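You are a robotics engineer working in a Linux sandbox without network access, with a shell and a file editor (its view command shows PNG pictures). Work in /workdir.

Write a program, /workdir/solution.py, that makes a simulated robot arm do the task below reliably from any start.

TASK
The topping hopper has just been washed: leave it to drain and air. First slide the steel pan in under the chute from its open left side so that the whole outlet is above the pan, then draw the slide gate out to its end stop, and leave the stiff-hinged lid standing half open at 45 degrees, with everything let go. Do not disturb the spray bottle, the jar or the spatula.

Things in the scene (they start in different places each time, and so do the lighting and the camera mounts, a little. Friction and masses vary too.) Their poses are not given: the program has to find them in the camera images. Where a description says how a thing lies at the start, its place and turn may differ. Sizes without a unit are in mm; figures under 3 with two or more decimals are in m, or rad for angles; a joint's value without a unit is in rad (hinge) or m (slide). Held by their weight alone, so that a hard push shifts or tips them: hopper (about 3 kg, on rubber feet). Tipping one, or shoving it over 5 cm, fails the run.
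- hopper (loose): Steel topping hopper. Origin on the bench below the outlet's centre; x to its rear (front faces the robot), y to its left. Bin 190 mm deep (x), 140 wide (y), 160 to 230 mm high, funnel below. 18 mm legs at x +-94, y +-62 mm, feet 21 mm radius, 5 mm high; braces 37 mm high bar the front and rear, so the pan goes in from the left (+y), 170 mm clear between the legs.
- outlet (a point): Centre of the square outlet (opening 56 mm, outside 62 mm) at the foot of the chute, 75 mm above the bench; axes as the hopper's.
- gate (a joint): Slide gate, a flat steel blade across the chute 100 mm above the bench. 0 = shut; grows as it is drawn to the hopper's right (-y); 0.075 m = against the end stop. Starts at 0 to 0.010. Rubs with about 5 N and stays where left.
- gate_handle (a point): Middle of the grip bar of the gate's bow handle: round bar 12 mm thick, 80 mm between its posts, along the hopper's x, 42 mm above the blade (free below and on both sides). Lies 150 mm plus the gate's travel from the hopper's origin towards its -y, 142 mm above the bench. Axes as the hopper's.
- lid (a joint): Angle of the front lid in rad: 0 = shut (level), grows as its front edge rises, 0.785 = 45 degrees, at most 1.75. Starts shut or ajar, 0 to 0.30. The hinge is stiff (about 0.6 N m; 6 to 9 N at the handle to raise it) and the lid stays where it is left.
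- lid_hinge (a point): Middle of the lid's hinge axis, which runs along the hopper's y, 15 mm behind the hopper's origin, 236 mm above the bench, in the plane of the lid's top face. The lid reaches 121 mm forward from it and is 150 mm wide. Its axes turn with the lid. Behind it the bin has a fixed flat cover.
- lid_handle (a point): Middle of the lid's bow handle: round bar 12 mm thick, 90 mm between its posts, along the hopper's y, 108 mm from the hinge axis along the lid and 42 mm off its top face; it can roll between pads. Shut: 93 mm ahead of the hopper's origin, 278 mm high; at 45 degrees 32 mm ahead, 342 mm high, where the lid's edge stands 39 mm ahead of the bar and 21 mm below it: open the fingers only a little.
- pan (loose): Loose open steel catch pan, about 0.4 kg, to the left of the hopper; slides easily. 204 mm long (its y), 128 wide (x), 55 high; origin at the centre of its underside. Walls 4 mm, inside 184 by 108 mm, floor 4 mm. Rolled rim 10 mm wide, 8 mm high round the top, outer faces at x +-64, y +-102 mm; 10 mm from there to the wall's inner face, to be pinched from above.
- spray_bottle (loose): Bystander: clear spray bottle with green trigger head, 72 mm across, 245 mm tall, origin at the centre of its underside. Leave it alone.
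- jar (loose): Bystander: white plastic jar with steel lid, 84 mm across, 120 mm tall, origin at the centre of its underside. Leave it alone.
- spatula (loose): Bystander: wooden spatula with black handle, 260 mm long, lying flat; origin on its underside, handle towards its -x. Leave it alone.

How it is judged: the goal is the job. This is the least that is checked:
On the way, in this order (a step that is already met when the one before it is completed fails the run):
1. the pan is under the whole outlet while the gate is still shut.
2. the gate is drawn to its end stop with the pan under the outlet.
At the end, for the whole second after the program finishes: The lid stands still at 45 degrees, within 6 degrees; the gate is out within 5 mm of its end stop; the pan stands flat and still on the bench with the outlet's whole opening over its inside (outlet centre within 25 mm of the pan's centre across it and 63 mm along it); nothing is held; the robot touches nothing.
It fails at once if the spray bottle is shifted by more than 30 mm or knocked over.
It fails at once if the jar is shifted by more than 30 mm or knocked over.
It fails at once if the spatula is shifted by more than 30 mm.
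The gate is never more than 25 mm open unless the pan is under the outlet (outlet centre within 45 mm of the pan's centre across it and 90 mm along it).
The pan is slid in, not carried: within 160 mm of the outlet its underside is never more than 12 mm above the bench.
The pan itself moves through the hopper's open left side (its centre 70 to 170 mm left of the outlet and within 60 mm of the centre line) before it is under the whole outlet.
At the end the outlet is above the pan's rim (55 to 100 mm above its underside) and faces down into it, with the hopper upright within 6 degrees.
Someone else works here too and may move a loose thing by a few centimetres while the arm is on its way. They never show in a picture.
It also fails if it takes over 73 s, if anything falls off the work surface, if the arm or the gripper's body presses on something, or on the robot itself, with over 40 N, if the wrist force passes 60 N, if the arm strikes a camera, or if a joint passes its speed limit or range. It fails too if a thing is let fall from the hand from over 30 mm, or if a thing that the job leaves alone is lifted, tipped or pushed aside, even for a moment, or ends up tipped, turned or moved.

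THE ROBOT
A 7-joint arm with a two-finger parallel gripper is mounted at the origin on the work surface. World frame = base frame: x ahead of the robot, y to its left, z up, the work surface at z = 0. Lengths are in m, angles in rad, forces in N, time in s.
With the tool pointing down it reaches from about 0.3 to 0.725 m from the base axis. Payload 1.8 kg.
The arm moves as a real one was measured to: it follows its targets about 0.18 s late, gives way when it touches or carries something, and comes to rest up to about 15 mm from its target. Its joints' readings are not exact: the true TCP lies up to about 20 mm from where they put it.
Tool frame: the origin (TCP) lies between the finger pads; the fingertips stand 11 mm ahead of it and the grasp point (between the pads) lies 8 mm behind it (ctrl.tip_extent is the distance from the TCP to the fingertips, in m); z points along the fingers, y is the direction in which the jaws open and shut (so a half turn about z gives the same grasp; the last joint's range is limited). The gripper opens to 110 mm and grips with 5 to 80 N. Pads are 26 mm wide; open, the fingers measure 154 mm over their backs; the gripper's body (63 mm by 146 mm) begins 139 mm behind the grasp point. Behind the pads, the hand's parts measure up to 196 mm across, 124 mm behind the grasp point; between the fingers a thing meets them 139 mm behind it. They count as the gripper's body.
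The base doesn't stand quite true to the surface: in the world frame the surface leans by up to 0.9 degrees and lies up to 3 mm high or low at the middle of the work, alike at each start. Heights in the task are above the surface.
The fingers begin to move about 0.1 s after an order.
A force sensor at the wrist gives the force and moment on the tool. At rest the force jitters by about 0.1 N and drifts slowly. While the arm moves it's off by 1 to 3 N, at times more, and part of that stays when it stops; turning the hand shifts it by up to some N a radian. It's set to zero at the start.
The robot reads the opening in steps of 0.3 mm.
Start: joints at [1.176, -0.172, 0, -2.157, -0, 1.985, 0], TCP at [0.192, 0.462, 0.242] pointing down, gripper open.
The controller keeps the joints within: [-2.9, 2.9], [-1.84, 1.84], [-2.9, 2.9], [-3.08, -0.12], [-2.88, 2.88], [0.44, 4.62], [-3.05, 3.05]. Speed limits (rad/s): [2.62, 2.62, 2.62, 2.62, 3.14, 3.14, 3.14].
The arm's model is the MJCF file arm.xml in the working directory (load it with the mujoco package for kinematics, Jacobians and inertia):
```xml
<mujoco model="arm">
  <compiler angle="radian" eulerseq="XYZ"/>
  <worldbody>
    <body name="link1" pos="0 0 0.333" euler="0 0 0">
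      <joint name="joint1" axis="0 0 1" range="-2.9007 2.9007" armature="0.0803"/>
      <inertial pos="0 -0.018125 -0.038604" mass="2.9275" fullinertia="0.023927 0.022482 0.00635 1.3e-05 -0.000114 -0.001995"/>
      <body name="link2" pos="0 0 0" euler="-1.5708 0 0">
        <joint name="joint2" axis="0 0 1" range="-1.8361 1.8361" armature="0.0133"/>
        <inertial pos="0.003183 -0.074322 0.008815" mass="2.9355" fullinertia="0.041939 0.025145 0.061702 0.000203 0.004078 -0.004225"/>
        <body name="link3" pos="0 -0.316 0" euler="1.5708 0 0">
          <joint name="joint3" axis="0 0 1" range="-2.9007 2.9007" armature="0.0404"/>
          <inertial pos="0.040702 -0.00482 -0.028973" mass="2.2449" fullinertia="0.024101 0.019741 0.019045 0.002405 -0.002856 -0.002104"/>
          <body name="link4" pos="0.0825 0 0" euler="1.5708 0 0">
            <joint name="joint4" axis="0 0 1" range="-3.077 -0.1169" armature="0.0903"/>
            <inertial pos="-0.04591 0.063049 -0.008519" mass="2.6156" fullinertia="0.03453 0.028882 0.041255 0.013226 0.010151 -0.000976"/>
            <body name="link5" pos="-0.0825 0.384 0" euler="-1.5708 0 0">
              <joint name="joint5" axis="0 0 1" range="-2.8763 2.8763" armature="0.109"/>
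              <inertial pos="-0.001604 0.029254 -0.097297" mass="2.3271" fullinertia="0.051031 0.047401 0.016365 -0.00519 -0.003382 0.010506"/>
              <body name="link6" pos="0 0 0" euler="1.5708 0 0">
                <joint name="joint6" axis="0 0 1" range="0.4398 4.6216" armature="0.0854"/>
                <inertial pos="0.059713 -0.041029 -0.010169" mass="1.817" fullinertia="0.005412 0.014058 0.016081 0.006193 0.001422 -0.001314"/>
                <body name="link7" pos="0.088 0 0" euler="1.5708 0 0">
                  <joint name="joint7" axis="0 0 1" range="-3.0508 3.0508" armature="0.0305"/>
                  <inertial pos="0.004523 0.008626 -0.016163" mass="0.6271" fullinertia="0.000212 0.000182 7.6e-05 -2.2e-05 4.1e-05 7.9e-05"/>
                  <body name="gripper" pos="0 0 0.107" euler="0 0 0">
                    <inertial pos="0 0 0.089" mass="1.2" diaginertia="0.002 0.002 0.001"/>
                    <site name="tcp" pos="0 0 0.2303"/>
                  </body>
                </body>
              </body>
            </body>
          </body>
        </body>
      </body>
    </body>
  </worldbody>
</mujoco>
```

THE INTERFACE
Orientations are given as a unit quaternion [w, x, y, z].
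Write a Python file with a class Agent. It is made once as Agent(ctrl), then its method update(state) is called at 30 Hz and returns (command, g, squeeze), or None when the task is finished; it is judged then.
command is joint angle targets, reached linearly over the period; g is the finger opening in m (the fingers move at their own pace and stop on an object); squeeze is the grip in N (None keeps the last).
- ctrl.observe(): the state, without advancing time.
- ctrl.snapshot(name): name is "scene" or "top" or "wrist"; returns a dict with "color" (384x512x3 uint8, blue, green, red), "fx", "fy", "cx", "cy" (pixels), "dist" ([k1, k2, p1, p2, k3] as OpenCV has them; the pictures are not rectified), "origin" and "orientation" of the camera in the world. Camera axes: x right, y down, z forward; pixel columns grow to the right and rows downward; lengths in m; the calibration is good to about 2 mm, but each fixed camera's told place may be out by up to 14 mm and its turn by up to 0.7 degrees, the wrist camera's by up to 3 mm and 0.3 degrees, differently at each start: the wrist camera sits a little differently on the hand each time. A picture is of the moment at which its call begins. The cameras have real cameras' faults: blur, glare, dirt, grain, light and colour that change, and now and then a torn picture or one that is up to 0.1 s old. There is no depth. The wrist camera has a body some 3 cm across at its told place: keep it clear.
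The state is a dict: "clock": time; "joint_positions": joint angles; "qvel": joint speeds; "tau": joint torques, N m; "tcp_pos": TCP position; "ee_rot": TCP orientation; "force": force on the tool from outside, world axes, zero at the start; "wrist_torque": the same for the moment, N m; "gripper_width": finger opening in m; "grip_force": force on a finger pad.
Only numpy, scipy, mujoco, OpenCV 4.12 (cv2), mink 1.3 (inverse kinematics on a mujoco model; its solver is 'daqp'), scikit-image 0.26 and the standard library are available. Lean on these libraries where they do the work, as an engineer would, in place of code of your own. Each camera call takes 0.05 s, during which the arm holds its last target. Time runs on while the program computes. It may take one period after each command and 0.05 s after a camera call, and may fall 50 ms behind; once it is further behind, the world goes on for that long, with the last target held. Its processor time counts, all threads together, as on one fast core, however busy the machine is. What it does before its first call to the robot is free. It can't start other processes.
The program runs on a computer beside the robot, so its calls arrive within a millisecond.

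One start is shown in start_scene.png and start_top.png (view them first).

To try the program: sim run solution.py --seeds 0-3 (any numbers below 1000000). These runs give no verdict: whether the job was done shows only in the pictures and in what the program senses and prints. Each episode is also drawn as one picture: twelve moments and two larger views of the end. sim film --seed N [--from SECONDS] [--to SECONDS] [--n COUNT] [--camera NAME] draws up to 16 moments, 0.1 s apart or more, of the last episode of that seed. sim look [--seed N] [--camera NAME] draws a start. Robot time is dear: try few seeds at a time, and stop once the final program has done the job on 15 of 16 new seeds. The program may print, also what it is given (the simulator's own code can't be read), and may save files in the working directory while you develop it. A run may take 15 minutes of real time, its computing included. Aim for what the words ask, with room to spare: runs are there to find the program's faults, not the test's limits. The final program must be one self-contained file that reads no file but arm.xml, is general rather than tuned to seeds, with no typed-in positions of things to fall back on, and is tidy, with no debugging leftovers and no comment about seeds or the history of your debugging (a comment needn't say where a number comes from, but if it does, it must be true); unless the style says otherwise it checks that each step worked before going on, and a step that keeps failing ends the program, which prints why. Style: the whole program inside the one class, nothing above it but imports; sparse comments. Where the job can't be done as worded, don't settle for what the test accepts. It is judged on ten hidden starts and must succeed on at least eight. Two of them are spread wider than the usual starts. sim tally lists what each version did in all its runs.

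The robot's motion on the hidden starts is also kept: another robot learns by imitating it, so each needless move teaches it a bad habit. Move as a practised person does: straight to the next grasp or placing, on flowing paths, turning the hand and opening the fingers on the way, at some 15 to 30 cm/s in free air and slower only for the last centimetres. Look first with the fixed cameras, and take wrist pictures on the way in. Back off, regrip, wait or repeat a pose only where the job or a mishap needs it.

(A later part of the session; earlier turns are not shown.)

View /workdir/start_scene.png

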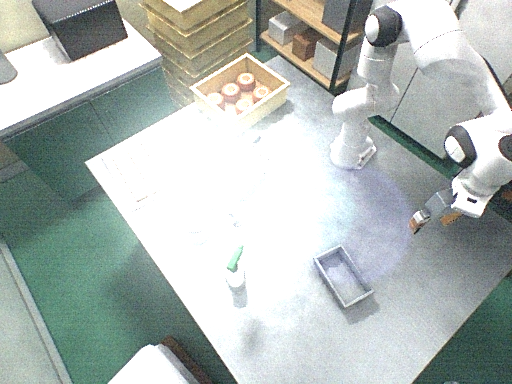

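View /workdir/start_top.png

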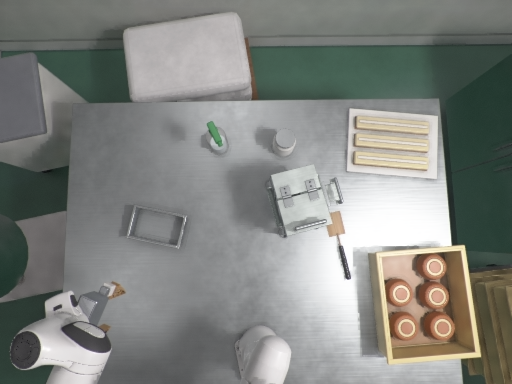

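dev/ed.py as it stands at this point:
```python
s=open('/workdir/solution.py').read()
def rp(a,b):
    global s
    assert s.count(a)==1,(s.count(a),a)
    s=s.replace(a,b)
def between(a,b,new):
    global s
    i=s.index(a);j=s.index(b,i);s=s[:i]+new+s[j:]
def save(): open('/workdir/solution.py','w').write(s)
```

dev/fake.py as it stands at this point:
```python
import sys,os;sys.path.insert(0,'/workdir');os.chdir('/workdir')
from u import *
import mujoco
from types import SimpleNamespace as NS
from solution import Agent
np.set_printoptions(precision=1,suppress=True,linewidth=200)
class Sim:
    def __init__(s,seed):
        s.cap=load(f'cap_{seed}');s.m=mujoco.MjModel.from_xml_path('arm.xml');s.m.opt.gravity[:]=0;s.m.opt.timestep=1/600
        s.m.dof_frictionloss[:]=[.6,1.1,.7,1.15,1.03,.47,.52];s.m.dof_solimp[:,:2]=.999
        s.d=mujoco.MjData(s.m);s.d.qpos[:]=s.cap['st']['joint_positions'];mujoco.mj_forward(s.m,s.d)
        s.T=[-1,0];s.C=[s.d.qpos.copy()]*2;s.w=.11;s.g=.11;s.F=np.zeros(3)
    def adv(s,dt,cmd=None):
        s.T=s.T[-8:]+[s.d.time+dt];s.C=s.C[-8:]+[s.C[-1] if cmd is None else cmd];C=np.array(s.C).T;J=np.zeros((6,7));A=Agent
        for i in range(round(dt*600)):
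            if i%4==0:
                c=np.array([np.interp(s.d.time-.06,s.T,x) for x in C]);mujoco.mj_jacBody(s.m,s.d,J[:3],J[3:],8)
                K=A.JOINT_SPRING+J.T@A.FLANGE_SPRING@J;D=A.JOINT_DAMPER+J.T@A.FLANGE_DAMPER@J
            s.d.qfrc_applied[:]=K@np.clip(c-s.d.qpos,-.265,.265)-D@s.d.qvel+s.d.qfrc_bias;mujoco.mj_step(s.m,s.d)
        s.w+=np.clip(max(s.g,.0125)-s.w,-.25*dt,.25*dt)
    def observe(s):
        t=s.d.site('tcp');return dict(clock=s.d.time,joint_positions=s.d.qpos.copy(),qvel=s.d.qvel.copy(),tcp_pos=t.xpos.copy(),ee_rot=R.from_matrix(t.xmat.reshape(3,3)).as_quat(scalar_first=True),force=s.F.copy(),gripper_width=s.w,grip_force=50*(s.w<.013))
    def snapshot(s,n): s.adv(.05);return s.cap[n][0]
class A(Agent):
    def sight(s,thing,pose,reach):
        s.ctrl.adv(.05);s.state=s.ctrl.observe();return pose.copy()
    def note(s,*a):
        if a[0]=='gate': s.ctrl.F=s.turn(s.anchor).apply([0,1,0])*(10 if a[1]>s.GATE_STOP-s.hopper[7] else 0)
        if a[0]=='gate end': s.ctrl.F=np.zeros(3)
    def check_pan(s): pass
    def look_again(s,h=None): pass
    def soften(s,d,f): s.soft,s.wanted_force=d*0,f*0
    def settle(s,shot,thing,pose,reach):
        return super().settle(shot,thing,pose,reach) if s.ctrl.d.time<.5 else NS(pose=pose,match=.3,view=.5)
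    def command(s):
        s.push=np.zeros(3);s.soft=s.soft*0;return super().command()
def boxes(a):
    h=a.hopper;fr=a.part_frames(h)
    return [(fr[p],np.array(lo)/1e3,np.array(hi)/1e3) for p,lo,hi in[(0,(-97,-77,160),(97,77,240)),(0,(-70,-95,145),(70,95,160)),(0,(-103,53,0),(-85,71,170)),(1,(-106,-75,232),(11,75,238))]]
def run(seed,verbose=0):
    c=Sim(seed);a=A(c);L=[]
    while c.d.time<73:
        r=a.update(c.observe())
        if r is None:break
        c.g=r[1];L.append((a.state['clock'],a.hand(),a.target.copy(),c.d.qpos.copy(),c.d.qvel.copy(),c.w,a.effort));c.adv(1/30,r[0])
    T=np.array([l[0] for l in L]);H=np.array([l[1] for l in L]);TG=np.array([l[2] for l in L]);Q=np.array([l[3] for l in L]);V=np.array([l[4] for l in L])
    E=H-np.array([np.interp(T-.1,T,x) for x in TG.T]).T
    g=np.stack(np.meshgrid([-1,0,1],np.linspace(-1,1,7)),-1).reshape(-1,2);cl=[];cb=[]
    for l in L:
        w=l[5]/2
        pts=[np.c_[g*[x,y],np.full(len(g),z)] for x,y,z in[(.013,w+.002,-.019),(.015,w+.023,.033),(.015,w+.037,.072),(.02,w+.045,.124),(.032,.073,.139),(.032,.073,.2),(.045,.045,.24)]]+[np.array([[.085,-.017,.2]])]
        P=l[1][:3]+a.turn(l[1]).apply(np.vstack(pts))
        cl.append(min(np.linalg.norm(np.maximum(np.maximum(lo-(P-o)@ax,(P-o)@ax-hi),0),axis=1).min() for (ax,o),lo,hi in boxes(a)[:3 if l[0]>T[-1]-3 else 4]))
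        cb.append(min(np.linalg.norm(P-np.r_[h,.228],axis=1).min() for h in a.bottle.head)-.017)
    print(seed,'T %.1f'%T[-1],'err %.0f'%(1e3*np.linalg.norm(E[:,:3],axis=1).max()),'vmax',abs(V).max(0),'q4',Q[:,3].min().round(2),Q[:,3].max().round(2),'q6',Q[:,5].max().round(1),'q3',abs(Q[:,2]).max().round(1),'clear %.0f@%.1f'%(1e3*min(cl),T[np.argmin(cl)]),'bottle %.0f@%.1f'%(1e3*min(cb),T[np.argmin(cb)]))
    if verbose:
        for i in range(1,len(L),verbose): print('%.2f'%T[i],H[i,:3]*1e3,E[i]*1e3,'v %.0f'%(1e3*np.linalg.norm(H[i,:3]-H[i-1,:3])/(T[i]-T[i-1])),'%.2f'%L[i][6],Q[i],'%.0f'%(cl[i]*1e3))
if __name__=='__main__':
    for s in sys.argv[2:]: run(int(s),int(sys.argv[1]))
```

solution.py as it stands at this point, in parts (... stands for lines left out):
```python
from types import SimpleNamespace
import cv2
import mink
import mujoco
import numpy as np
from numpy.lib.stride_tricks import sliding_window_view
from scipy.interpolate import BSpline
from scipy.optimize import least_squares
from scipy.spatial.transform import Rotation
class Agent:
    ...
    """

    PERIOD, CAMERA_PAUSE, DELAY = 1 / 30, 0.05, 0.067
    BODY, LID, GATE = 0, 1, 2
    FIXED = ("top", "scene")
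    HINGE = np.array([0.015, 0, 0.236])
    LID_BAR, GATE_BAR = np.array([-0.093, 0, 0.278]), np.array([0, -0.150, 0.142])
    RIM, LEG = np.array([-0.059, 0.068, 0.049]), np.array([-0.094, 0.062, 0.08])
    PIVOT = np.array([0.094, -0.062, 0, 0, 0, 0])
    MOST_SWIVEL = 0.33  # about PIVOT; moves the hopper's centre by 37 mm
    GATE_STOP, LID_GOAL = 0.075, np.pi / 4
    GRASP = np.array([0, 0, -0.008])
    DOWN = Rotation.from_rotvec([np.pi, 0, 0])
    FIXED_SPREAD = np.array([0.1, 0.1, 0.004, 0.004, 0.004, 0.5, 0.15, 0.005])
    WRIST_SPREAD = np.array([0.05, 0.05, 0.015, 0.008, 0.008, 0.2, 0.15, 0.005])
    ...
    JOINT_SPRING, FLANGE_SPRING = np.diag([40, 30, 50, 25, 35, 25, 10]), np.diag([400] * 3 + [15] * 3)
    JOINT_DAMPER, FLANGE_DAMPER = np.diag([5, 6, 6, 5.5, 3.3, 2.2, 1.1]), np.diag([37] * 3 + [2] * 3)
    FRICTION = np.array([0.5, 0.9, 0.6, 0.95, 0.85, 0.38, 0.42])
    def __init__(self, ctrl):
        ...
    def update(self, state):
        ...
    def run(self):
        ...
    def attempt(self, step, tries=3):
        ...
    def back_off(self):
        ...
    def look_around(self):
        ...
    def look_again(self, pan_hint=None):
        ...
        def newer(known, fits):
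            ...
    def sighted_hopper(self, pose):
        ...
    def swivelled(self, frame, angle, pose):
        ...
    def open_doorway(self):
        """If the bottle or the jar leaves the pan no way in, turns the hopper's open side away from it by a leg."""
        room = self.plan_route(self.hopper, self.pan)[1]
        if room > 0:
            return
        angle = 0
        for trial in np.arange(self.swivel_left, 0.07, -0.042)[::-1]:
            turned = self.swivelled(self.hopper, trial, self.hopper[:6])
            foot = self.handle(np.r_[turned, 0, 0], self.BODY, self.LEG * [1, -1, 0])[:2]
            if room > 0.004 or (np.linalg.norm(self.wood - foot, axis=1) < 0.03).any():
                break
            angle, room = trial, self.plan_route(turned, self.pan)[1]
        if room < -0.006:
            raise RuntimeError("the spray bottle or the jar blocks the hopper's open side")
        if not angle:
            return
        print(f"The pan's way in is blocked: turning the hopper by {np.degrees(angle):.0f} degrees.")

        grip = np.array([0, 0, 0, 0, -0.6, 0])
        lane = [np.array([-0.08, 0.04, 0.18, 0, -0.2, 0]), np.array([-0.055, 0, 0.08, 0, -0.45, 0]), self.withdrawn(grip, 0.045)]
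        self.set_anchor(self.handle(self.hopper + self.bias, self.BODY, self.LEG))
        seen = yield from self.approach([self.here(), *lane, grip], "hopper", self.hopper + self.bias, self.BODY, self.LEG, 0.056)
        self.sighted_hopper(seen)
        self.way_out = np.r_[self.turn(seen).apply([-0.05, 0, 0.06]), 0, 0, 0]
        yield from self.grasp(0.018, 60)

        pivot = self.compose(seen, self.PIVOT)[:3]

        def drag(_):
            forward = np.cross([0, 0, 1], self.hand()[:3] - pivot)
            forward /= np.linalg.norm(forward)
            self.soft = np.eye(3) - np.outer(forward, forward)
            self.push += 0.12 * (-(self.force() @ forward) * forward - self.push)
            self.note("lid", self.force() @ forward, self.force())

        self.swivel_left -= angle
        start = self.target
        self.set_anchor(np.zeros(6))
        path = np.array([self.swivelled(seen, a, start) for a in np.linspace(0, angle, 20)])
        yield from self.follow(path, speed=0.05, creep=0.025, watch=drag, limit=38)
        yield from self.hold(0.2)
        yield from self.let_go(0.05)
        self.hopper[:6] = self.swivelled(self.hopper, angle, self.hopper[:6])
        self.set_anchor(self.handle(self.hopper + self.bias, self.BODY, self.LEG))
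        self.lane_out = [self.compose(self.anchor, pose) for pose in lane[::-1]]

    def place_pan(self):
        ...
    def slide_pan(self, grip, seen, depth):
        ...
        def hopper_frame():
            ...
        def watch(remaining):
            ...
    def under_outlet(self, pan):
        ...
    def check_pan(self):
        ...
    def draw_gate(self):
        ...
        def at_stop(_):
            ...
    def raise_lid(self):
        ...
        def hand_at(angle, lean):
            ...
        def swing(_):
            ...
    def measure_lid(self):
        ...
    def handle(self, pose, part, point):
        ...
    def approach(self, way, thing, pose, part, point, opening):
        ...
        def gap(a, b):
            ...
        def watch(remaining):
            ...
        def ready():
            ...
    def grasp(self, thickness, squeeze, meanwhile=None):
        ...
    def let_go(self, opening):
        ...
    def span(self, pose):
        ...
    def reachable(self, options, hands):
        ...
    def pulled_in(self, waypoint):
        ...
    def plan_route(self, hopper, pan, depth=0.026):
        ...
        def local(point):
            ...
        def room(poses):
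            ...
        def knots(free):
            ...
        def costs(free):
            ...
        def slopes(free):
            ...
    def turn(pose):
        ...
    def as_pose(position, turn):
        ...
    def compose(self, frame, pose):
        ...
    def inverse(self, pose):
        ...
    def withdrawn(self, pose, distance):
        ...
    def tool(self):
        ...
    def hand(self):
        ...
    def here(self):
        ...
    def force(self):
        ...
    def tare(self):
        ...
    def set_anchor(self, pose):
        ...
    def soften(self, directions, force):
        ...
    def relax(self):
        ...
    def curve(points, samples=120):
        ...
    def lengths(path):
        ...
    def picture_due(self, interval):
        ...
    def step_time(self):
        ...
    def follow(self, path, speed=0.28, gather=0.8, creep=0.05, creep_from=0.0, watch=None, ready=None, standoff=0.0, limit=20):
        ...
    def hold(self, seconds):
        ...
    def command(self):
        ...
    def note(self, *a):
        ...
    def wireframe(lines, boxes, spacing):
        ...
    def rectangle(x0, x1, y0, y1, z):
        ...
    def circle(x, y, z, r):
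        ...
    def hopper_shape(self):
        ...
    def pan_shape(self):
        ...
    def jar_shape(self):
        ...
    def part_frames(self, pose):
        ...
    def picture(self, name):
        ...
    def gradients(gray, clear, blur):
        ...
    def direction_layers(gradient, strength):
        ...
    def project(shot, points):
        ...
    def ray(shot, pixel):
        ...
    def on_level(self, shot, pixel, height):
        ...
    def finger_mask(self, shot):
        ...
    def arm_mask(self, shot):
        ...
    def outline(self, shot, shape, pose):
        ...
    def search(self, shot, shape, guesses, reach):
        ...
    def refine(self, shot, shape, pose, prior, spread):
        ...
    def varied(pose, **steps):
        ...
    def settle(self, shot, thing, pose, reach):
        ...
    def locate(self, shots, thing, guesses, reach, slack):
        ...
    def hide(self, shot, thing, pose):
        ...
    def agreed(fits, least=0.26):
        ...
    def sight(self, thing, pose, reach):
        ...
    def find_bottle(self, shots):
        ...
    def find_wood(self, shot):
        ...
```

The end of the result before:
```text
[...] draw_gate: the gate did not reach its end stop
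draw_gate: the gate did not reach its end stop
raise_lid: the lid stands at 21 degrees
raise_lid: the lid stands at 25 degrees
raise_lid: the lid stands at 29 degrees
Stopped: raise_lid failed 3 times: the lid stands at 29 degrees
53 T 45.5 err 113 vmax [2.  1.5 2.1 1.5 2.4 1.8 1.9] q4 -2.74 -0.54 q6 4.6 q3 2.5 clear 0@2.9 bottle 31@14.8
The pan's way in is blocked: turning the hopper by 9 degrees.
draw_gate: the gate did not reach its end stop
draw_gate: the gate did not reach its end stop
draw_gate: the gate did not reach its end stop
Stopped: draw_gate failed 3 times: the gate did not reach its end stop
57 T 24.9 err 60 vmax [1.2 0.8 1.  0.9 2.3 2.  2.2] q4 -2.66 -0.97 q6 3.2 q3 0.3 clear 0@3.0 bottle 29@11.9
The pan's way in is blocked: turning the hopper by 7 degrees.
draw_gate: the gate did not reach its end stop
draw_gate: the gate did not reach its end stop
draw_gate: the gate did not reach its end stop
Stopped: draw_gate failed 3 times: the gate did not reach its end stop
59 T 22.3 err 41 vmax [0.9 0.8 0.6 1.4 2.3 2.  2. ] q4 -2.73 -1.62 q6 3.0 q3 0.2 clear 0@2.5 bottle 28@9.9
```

```bash
cd /workdir/dev; python - <<'E'
s=open('fake.py').read()
s=s.replace("        if a[0]=='gate': s.ctrl.F=s.turn(s.anchor).apply([0,1,0])*(10 if a[1]>s.GATE_STOP-s.hopper[7] else 0)","        if a[0]=='gate':\n            k=a[1]>s.GATE_STOP-s.hopper[7];s.ctrl.F=s.turn(s.anchor).apply([0,1,0])*10*k;s.ctrl.frozen=k")
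s=s.replace("s.ctrl.F=np.zeros(3)\n","s.ctrl.F=np.zeros(3);s.ctrl.frozen=False\n").replace("s.g=.11;","s.g=.11;s.frozen=False;")
s=s.replace("            s.d.qfrc_applied[:]=","            if s.frozen: s.d.qvel[:]=0\n            s.d.qfrc_applied[:]=")
s=s.replace("    def command(s):\n","    def command(s):\n        if 'COST' in os.environ: s.ik_elbow.set_cost(eval(os.environ['COST']));s.ik_elbow.set_target(np.array([0,0,float(os.environ.get('Q3',0)),0,0,0,0]))\n")
s=s.replace("for (ax,o),lo,hi in boxes(a)[:3 if l[0]>T[-1]-3 else 4]","for (ax,o),lo,hi in l[7]")
s=s.replace("a.effort));","a.effort,[b for i,b in enumerate(boxes(a)) if i!=2 or not a.lane_out==[] or a.opening!=.056 and a.squeeze!=60]));")
open('fake.py','w').write(s)
E
export OMP_NUM_THREADS=1; S="1 10 11 19 28 53 57 59"; f(){ python fake.py 0 $S | grep -v -e Done -e blocked; }
(COST="[0,0,.002,0,.02,0,0]" f >/tmp/a & COST="[0,0,.004,0,.0005,0,0]" Q3=0.9 f >/tmp/b & COST="[0,0,.004,0,.0005,0,0]" Q3=-0.9 f > /tmp/c & COST="[0,0,.003,0,.008,0,0]" f >/tmp/d & wait); tail -n 20 /tmp/a /tmp/b /tmp/c /tmp/d
```

```text
==> /tmp/a <==
1 T 21.9 err 17 vmax [2.1 1.1 2.1 1.5 2.1 2.  1.9] q4 -2.81 -1.18 q6 3.4 q3 2.8 clear 0@5.5 bottle 23@11.8
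10 T 23.8 err 34 vmax [2.  1.1 2.1 1.5 1.4 2.  2.1] q4 -2.8 -1.05 q6 3.4 q3 2.6 clear 0@5.2 bottle 107@12.3
11 T 28.1 err 28 vmax [2.1 1.2 2.1 1.4 1.2 2.  1.5] q4 -2.85 -1.12 q6 3.4 q3 2.5 clear 0@6.2 bottle 140@16.3
19 T 22.7 err 15 vmax [1.9 1.1 1.9 1.5 1.4 1.9 1.7] q4 -2.89 -0.99 q6 3.3 q3 2.7 clear 0@4.7 bottle 27@12.2
28 T 22.3 err 21 vmax [1.9 0.9 2.  1.5 1.4 1.7 2.2] q4 -2.69 -1.25 q6 3.3 q3 2.8 clear 0@5.0 bottle 29@12.1
53 T 24.3 err 32 vmax [2.  1.3 2.1 1.5 2.4 1.9 2.1] q4 -2.86 -1.06 q6 3.6 q3 2.8 clear 0@6.1 bottle 31@14.0
57 T 24.4 err 32 vmax [2.  1.  2.  1.4 1.3 2.  2.3] q4 -2.74 -1.12 q6 3.4 q3 2.7 clear 0@5.4 bottle 30@13.4
59 T 21.4 err 16 vmax [2.  1.  2.  1.3 1.5 1.9 2.1] q4 -2.81 -1.23 q6 3.3 q3 2.8 clear 0@4.4 bottle 28@10.4

==> /tmp/b <==
raise_lid: the lid stands at 16 degrees
Stopped: raise_lid failed 3 times: the lid stands at 16 degrees
1 T 41.7 err 118 vmax [2.1 1.1 2.  1.5 2.2 2.1 2.1] q4 -2.72 -0.97 q6 4.6 q3 2.4 clear 0@5.5 bottle 23@11.6
10 T 23.5 err 33 vmax [2.1 1.3 2.  1.4 1.8 2.1 1.5] q4 -2.79 -0.89 q6 3.4 q3 1.9 clear 0@5.3 bottle 106@12.5
11 T 27.0 err 23 vmax [2.1 1.4 2.  1.6 2.2 2.  2. ] q4 -2.85 -1.03 q6 3.5 q3 1.9 clear 0@6.4 bottle 139@15.7
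19 T 21.9 err 17 vmax [2.  1.3 1.9 1.4 1.8 1.9 1.5] q4 -2.86 -0.89 q6 3.3 q3 1.7 clear 0@4.9 bottle 27@12.3
28 T 21.4 err 71 vmax [2.  1.2 1.9 1.4 2.2 2.  1.9] q4 -2.61 -1.16 q6 3.0 q3 1.5 clear 0@5.1 bottle 29@11.9
draw_gate: the gate did not reach its end stop
raise_lid: the lid stands at 21 degrees
raise_lid: the lid stands at 25 degrees
raise_lid: the lid stands at 29 degrees
Stopped: raise_lid failed 3 times: the lid stands at 29 degrees
53 T 41.9 err 113 vmax [2.1 1.4 2.1 1.5 2.2 2.1 1.7] q4 -2.77 -0.54 q6 4.6 q3 2.5 clear 0@6.1 bottle 31@13.7
draw_gate: the gate did not reach its end stop
raise_lid: the lid stands at -0 degrees
raise_lid: the lid stands at -10 degrees
raise_lid: the lid stands at -10 degrees
Stopped: raise_lid failed 3 times: the lid stands at -10 degrees
57 T 50.5 err 181 vmax [2.1 1.3 2.1 1.4 2.2 2.3 1.7] q4 -2.71 -0.63 q6 4.6 q3 2.4 clear 0@5.4 bottle 28@12.4
59 T 20.5 err 22 vmax [2.  1.3 2.  1.3 1.9 1.9 1.5] q4 -2.79 -1.13 q6 3.3 q3 1.8 clear 0@4.5 bottle 28@10.5

==> /tmp/c <==
1 T 21.5 err 30 vmax [2.  1.4 2.  1.4 1.8 2.1 2. ] q4 -2.74 -1.16 q6 3.5 q3 1.3 clear 0@5.3 bottle 22@11.4
raise_lid: the lid stands at 11 degrees
raise_lid: the lid stands at 24 degrees
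raise_lid: the lid stands at 26 degrees
Stopped: raise_lid failed 3 times: the lid stands at 26 degrees
10 T 41.1 err 141 vmax [2.  1.4 2.1 1.3 1.9 2.3 1.6] q4 -2.61 -0.58 q6 4.5 q3 2.6 clear 0@5.3 bottle 107@11.9
11 T 26.8 err 27 vmax [2.  1.4 2.  1.5 1.8 1.8 1.9] q4 -2.74 -1.1 q6 3.2 q3 1.2 clear 0@6.3 bottle 140@15.2
19 T 21.6 err 20 vmax [2.  1.4 2.  1.4 1.7 1.4 1.6] q4 -2.77 -0.88 q6 2.9 q3 1.7 clear 0@4.9 bottle 27@11.9
28 T 22.3 err 30 vmax [2.  1.4 2.  1.3 1.8 1.5 1.9] q4 -2.59 -1.38 q6 3.1 q3 1.2 clear 0@5.0 bottle 29@11.8
draw_gate: the gate did not reach its end stop
raise_lid: the lid stands at 21 degrees
raise_lid: the lid stands at 25 degrees
raise_lid: the lid stands at 29 degrees
Stopped: raise_lid failed 3 times: the lid stands at 29 degrees
53 T 43.9 err 113 vmax [2.1 1.6 2.1 1.5 2.3 2.1 2.2] q4 -2.65 -0.54 q6 4.5 q3 2.5 clear 0@6.0 bottle 31@15.7
57 T 23.1 err 35 vmax [2.  1.4 2.  1.4 2.1 2.1 1.8] q4 -2.62 -1.09 q6 3.5 q3 1.4 clear 0@5.2 bottle 30@12.3
59 T 20.7 err 28 vmax [2.  1.4 2.  1.3 2.  1.6 1.9] q4 -2.71 -1.2 q6 3.0 q3 1.3 clear 0@4.5 bottle 28@10.2

==> /tmp/d <==
1 T 22.4 err 30 vmax [2.  1.3 2.1 1.5 2.3 2.  1.9] q4 -2.79 -1.17 q6 3.4 q3 1.3 clear 0@5.3 bottle 22@12.5
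10 T 23.5 err 18 vmax [2.  0.9 2.  1.5 2.2 2.  1.9] q4 -2.8 -1.0 q6 3.4 q3 2.0 clear 0@5.4 bottle 106@12.5
place_pan: the pan did not get under the outlet
place_pan: the spray bottle or the jar blocks the hopper's open side
place_pan: the spray bottle or the jar blocks the hopper's open side
place_pan: the spray bottle or the jar blocks the hopper's open side
Stopped: place_pan failed 4 times: the spray bottle or the jar blocks the hopper's open side
11 T 18.8 err 135 vmax [2.1 1.4 2.  1.1 2.3 2.1 2. ] q4 -2.8 -1.69 q6 4.6 q3 2.3 clear 0@6.3 bottle 196@17.9
19 T 21.9 err 14 vmax [2.  1.  2.  1.5 1.9 1.9 1.8] q4 -2.89 -0.99 q6 3.3 q3 1.7 clear 0@5.0 bottle 26@12.2
28 T 21.6 err 15 vmax [1.9 0.9 2.  1.5 2.2 2.  1.9] q4 -2.69 -1.24 q6 3.3 q3 2.3 clear 0@4.9 bottle 29@11.9
draw_gate: the gate did not reach its end stop
raise_lid: the lid stands at 21 degrees
raise_lid: the lid stands at 25 degrees
raise_lid: the lid stands at 29 degrees
Stopped: raise_lid failed 3 times: the lid stands at 29 degrees
53 T 42.2 err 113 vmax [2.  1.3 2.1 1.5 1.7 2.  1.7] q4 -2.76 -0.56 q6 4.6 q3 2.5 clear 0@6.1 bottle 31@14.1
57 T 23.6 err 28 vmax [2.  1.  2.1 1.5 2.3 1.8 2. ] q4 -2.75 -1.11 q6 3.4 q3 1.1 clear 0@5.4 bottle 29@13.1
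59 T 20.7 err 14 vmax [2.  0.9 1.9 1.4 2.3 1.9 1.9] q4 -2.82 -1.22 q6 3.3 q3 1.8 clear 0@4.6 bottle 28@10.6
```

```bash
cd /workdir/dev; python - <<'E'
from ed import *
between("        grip = np.array([0, 0, 0, 0, -0.6, 0])","        self.set_anchor(self.handle(self.hopper + self.bias, self.BODY, self.LEG))\n        seen",'''        # The leg is taken across its diagonal, with the hand leaning out from the hopper's corner.
        grip = np.array([0, 0, 0, -0.47, -0.4, -np.pi / 4])
        lane = [np.array([-0.08, 0.1, 0.19, -0.25, -0.15, -0.6]), *(self.withdrawn(grip, d) for d in (0.1, 0.05))]
''')
rp("self.LEG, 0.056)","self.LEG, 0.06)")
rp("        self.way_out = np.r_[self.turn(seen).apply([-0.05, 0, 0.06]), 0, 0, 0]\n","")
rp("self.grasp(0.018, 60)","self.grasp(0.024, 30)")
rp("0.062, 0.08])","0.062, 0.075])")
rp("self.let_go(0.05)","self.let_go(0.046)")
save()
s=open('fake.py').read()
s=s.replace("a.opening!=.056 and a.squeeze!=60","a.squeeze==40").replace("max(s.g,.0125)-s.w","max(s.g,s.th)-s.w").replace("s.w<.013","s.w<s.th+.001").replace("    def check_pan","    def grasp(s,th,*a):\n        s.ctrl.th=th;yield from super().grasp(th,*a)\n    def check_pan").replace("s.g=.11;","s.g=.11;s.th=.01;").replace("[b for i,b in enumerate(boxes(a)) if i!=2 or not a.lane_out==[] or a.squeeze==40]","[b for i,b in enumerate(boxes(a)) if i!=2 or a.squeeze==40]")
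open('fake.py','w').write(s)
E
export OMP_NUM_THREADS=1; f(){ python fake.py 0 $* | grep -v -e Done -e blocked; }; (f 1 10 & f 11 19 & f 28 53 & f 57 59 33 & wait); python fake.py 8 53 | head -45
```

```text
1 T 20.9 err 14 vmax [0.6 0.9 0.3 1.5 1.4 1.6 1.5] q4 -2.52 -1.17 q6 2.7 q3 0.2 clear 7@18.6 bottle 23@11.1
10 T 22.6 err 12 vmax [0.6 0.9 0.4 1.5 1.1 1.7 1.6] q4 -2.51 -1.0 q6 2.6 q3 0.2 clear 10@20.3 bottle 106@11.5
28 T 21.6 err 13 vmax [0.6 0.9 0.5 1.5 0.8 1.6 1.8] q4 -2.49 -1.24 q6 2.6 q3 0.4 clear 11@19.4 bottle 29@12.0
53 T 22.7 err 12 vmax [0.6 1.1 0.3 1.4 1.8 1.5 1.8] q4 -2.72 -1.06 q6 2.8 q3 0.2 clear 12@13.0 bottle 31@12.9
11 T 26.1 err 14 vmax [0.6 1.  0.4 1.4 1.1 1.6 1.6] q4 -2.44 -1.12 q6 2.5 q3 0.2 clear 12@16.3 bottle 112@3.2
19 T 21.6 err 11 vmax [0.7 1.  0.5 1.5 0.8 1.4 1.8] q4 -2.5 -0.99 q6 2.4 q3 0.4 clear 11@11.7 bottle 27@12.0
57 T 22.5 err 13 vmax [0.6 1.  0.4 1.5 1.1 1.8 1.5] q4 -2.6 -1.11 q6 2.9 q3 0.2 clear 10@20.2 bottle 29@12.0
59 T 20.4 err 13 vmax [0.7 0.9 0.6 1.4 0.9 1.6 1.7] q4 -2.68 -1.22 q6 2.7 q3 0.4 clear 10@18.0 bottle 28@10.3
33 T 20.2 err 13 vmax [0.6 0.9 0.5 1.4 1.1 1.7 1.6] q4 -2.68 -1.22 q6 2.7 q3 0.3 clear 9@17.8 bottle 49@10.0
The pan's way in is blocked: turning the hopper by 19 degrees.
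Done: pan under the outlet, gate drawn, lid at 45 degrees.
53 T 22.7 err 12 vmax [0.6 1.1 0.3 1.4 1.8 1.5 1.8] q4 -2.72 -1.06 q6 2.8 q3 0.2 clear 12@13.0 bottle 31@12.9
0.18 [192.5 461.9 251. ] [-0.5  0.5 -0.   0.5  0.2  3.2] v 0 0.02 [ 1.2 -0.2 -0.  -2.2  0.   2.  -0. ] 447
0.45 [204.4 452.1 251.1] [-3.2  4.3 -0.5  2.9  3.1 10.7] v 157 0.09 [ 1.2 -0.2 -0.  -2.2 -0.   2.   0.1] 431
0.72 [252.5 405.5 253.1] [ 2.  -1.8  0.2 -0.9  1.4 -3.7] v 261 0.09 [ 1.1 -0.2 -0.  -2.2 -0.1  1.9  0.2] 381
0.98 [295.5 364.6 254. ] [-0.3  0.1  0.8  1.8  0.2 -1. ] v 211 0.09 [ 1.  -0.2 -0.  -2.2 -0.1  1.9  0.4] 338
1.25 [340.5 322.3 253.7] [-0.4  0.8  1.6  2.6 -2.1  0.9] v 246 0.10 [ 0.9 -0.2 -0.  -2.2 -0.2  1.9  0.6] 283
1.52 [384.8 276.6 249.2] [-1.1 -1.6  0.2 -2.   2.6  0.3] v 229 0.10 [ 0.8 -0.2 -0.  -2.2 -0.2  1.9  0.8] 228
1.78 [428.8 234.5 241.6] [-1.7 -0.2 -1.2  0.1  1.   2.1] v 236 0.11 [ 0.7 -0.2 -0.  -2.2 -0.3  2.   1. ] 177
2.15 [489.5 174.5 225.8] [-0.7  0.2  1.6  1.6  1.2  1.5] v 236 0.12 [ 0.6 -0.1 -0.  -2.2 -0.4  2.1  1.3] 108
2.47 [534.  126.3 181.6] [ 2.5  0.   2.4  1.6 -2.3 -8. ] v 284 0.11 [ 0.5 -0.  -0.  -2.3 -0.7  2.2  1.7] 50
2.78 [552.2  90.3 106.7] [-5.   0.6 -7.5 -4.7 -0.8  5.9] v 226 0.04 [ 0.5  0.1 -0.1 -2.3 -0.9  2.4  1.9] 43
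3.10 [573.7  70.   85.8] [ 3.3 -1.7  3.2  0.8 -0.3  1.5] v 57 0.02 [ 0.4  0.2 -0.1 -2.3 -1.   2.4  2. ] 28
3.37 [573.9  68.7  74.7] [ 0.2  1.3 -0.3 -0.1 -1.   4.7] v 17 0.01 [ 0.4  0.2 -0.1 -2.3 -1.   2.4  2. ] 36
3.63 [572.9  65.5  74.6] [ 2.   1.9 -0.4 -3.   2.3 -5.2] v 41 0.03 [ 0.4  0.2 -0.  -2.3 -1.   2.4  2. ] 34
3.90 [564.5  54.9  74.5] [-0.3 -0.1 -0.5  0.2 -0.4 -2.2] v 49 0.03 [ 0.3  0.2 -0.  -2.4 -1.1  2.5  2. ] 31
4.17 [559.2  46.8  75.6] [-0.1  0.7  0.6 -0.3 -0.7 -1.7] v 34 0.02 [ 0.3  0.1 -0.  -2.4 -1.1  2.5  2. ] 30
4.43 [554.2  37.2  74.6] [ 0.1  0.2 -0.4 -0.1  0.3 -1.3] v 43 0.02 [ 0.3  0.1 -0.  -2.4 -1.2  2.6  2. ] 29
4.70 [549.4  27.7  74.9] [ 0.1  0.  -0.1 -0.1  0.2 -1.2] v 38 0.02 [ 0.2  0.1 -0.  -2.5 -1.2  2.6  1.9] 27
4.97 [545.1  18.   75.1] [ 0.1 -0.   0.1  0.  -0.  -1.2] v 41 0.03 [ 0.2  0.1 -0.  -2.5 -1.3  2.7  1.9] 27
5.23 [541.2   8.   74.8] [-0.  -0.3 -0.2  0.1  0.5 -1.8] v 39 0.02 [ 0.2  0.  -0.  -2.5 -1.4  2.7  1.9] 27
5.50 [538.9   1.1  74.9] [-0.1 -0.9 -0.1  0.6 -0.6 -1.4] v 15 0.01 [ 0.1  0.  -0.  -2.6 -1.4  2.8  1.9] 27
5.77 [538.9   3.6  74.9] [-0.   1.2 -0.   1.2 -0.7  2.1] v 1 0.04 [ 0.1  0.  -0.  -2.6 -1.4  2.8  1.9] 24
6.03 [526.5  10.8  94.3] [ 2.8 -2.  -6.8  1.7  6.8 -2.4] v 203 0.14 [ 0.1 -0.1  0.  -2.6 -1.3  2.7  1.8] 23
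6.30 [484.9  38.3 159.1] [-5.3  1.9 -1.5  2.7  0.4 -1. ] v 325 0.17 [ 0.2 -0.3  0.  -2.7 -0.9  2.6  1.5] 33
6.57 [456.7  68.  219.8] [-6.1 -0.7  6.3 10.5 -7.3 -1.9] v 231 0.14 [ 0.4 -0.5 -0.  -2.6 -0.5  2.3  1. ] 70
6.83 [453.5 121.6 238.2] [ 1.   0.1  0.8 -0.2 -1.8  0.5] v 242 0.12 [ 0.5 -0.4 -0.  -2.4 -0.4  2.1  0.8] 100
7.10 [453.3 180.3 236.7] [ 0.9  1.7 -5.9 -5.   4.6  1.8] v 200 0.12 [ 0.5 -0.2  0.  -2.3 -0.4  2.   0.5] 149
7.37 [456.6 234.  243. ] [ 0.6 -1.5  2.5  0.5 -3.3 -1.4] v 213 0.12 [ 0.6 -0.1  0.  -2.1 -0.3  1.9  0.2] 198
7.63 [460.7 291.9 232.4] [-0.5 -0.4 -1.8 -1.9 -1.  -0.5] v 222 0.13 [ 0.7  0.1  0.1 -1.9 -0.3  1.9 -0. ] 244
7.95 [469.7 357.9 220.1] [ 0.4 -1.5 -1.6 -2.8 -0.4 -3.3] v 206 0.17 [ 0.8  0.3  0.1 -1.7 -0.3  1.7 -0.3] 303
8.32 [480.3 432.  193.3] [-1.2 -0.7  1.2 -1.9 -0.2  2.4] v 228 0.17 [ 0.8  0.6  0.1 -1.3 -0.3  1.6 -0.7] 374
8.63 [499.7 463.6 121.9] [ 1.2  1.3 -1.   1.4  0.6  4.7] v 313 0.04 [ 0.9  0.8  0.  -1.1 -0.3  1.6 -0.8] 403
8.95 [507.2 467.1  66.7] [ 2.2 -1.2 -2.5  0.9  3.8 -4. ] v 75 0.01 [ 0.9  0.9  0.  -1.1 -0.3  1.7 -0.8] 413
9.22 [504.7 470.   54.1] [-0.8  1.4  4.7  2.9 -1.   2.9] v 56 0.00 [ 0.9  0.9 -0.  -1.1 -0.3  1.7 -0.8] 419
9.53 [506.3 466.7  49.6] [ 1.3 -1.   0.6 -1.8  1.4 -2.6] v 4 0.08 [ 0.9  0.9 -0.  -1.1 -0.3  1.7 -0.8] 419
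9.85 [494.6 447.1  46.1] [-1.5  3.  -2.9  4.   4.8 -9.1] v 159 0.18 [ 0.9  0.8 -0.  -1.3 -0.3  1.8 -0.8] 404
10.17 [475.5 393.7  49.7] [-3.4 -2.8  0.7  0.8  2.8 -3.9] v 177 0.14 [ 0.9  0.6 -0.  -1.6 -0.3  2.  -0.8] 359
10.48 [461.9 345.6  48.7] [-1.2 -0.2 -0.3  1.5  1.3 -2.7] v 158 0.11 [ 0.8  0.5 -0.  -1.9 -0.4  2.1 -0.8] 319
10.80 [451.6 294.7  48.4] [-0.6  0.3 -0.6  0.   0.8 -1.2] v 174 0.09 [ 0.8  0.3 -0.  -2.1 -0.4  2.2 -0.9] 277
11.12 [449.3 242.7  49.4] [-0.3  0.2  0.4  0.6 -0.3 -0.2] v 167 0.07 [ 0.7  0.2 -0.1 -2.3 -0.5  2.3 -1. ] 227
11.43 [458.6 192.   49.1] [-0.1  0.2  0.1  0.3 -0.6  1.4] v 172 0.04 [ 0.6  0.1 -0.1 -2.4 -0.6  2.4 -1.1] 176
11.75 [480.3 143.6  49.5] [ 0.4 -0.1  0.5  0.5 -1.   1.8] v 175 0.04 [ 0.5  0.1 -0.1 -2.4 -0.6  2.5 -1.2] 123
12.02 [503.2 105.6  50.4] [-1.6 -0.6  1.4  1.3 -0.8  0.8] v 169 0.04 [ 0.4  0.1 -0.1 -2.4 -0.7  2.5 -1.3] 80
Exception ignored on flushing sys.stdout:
BrokenPipeError: [Errno 32] Broken pipe
```

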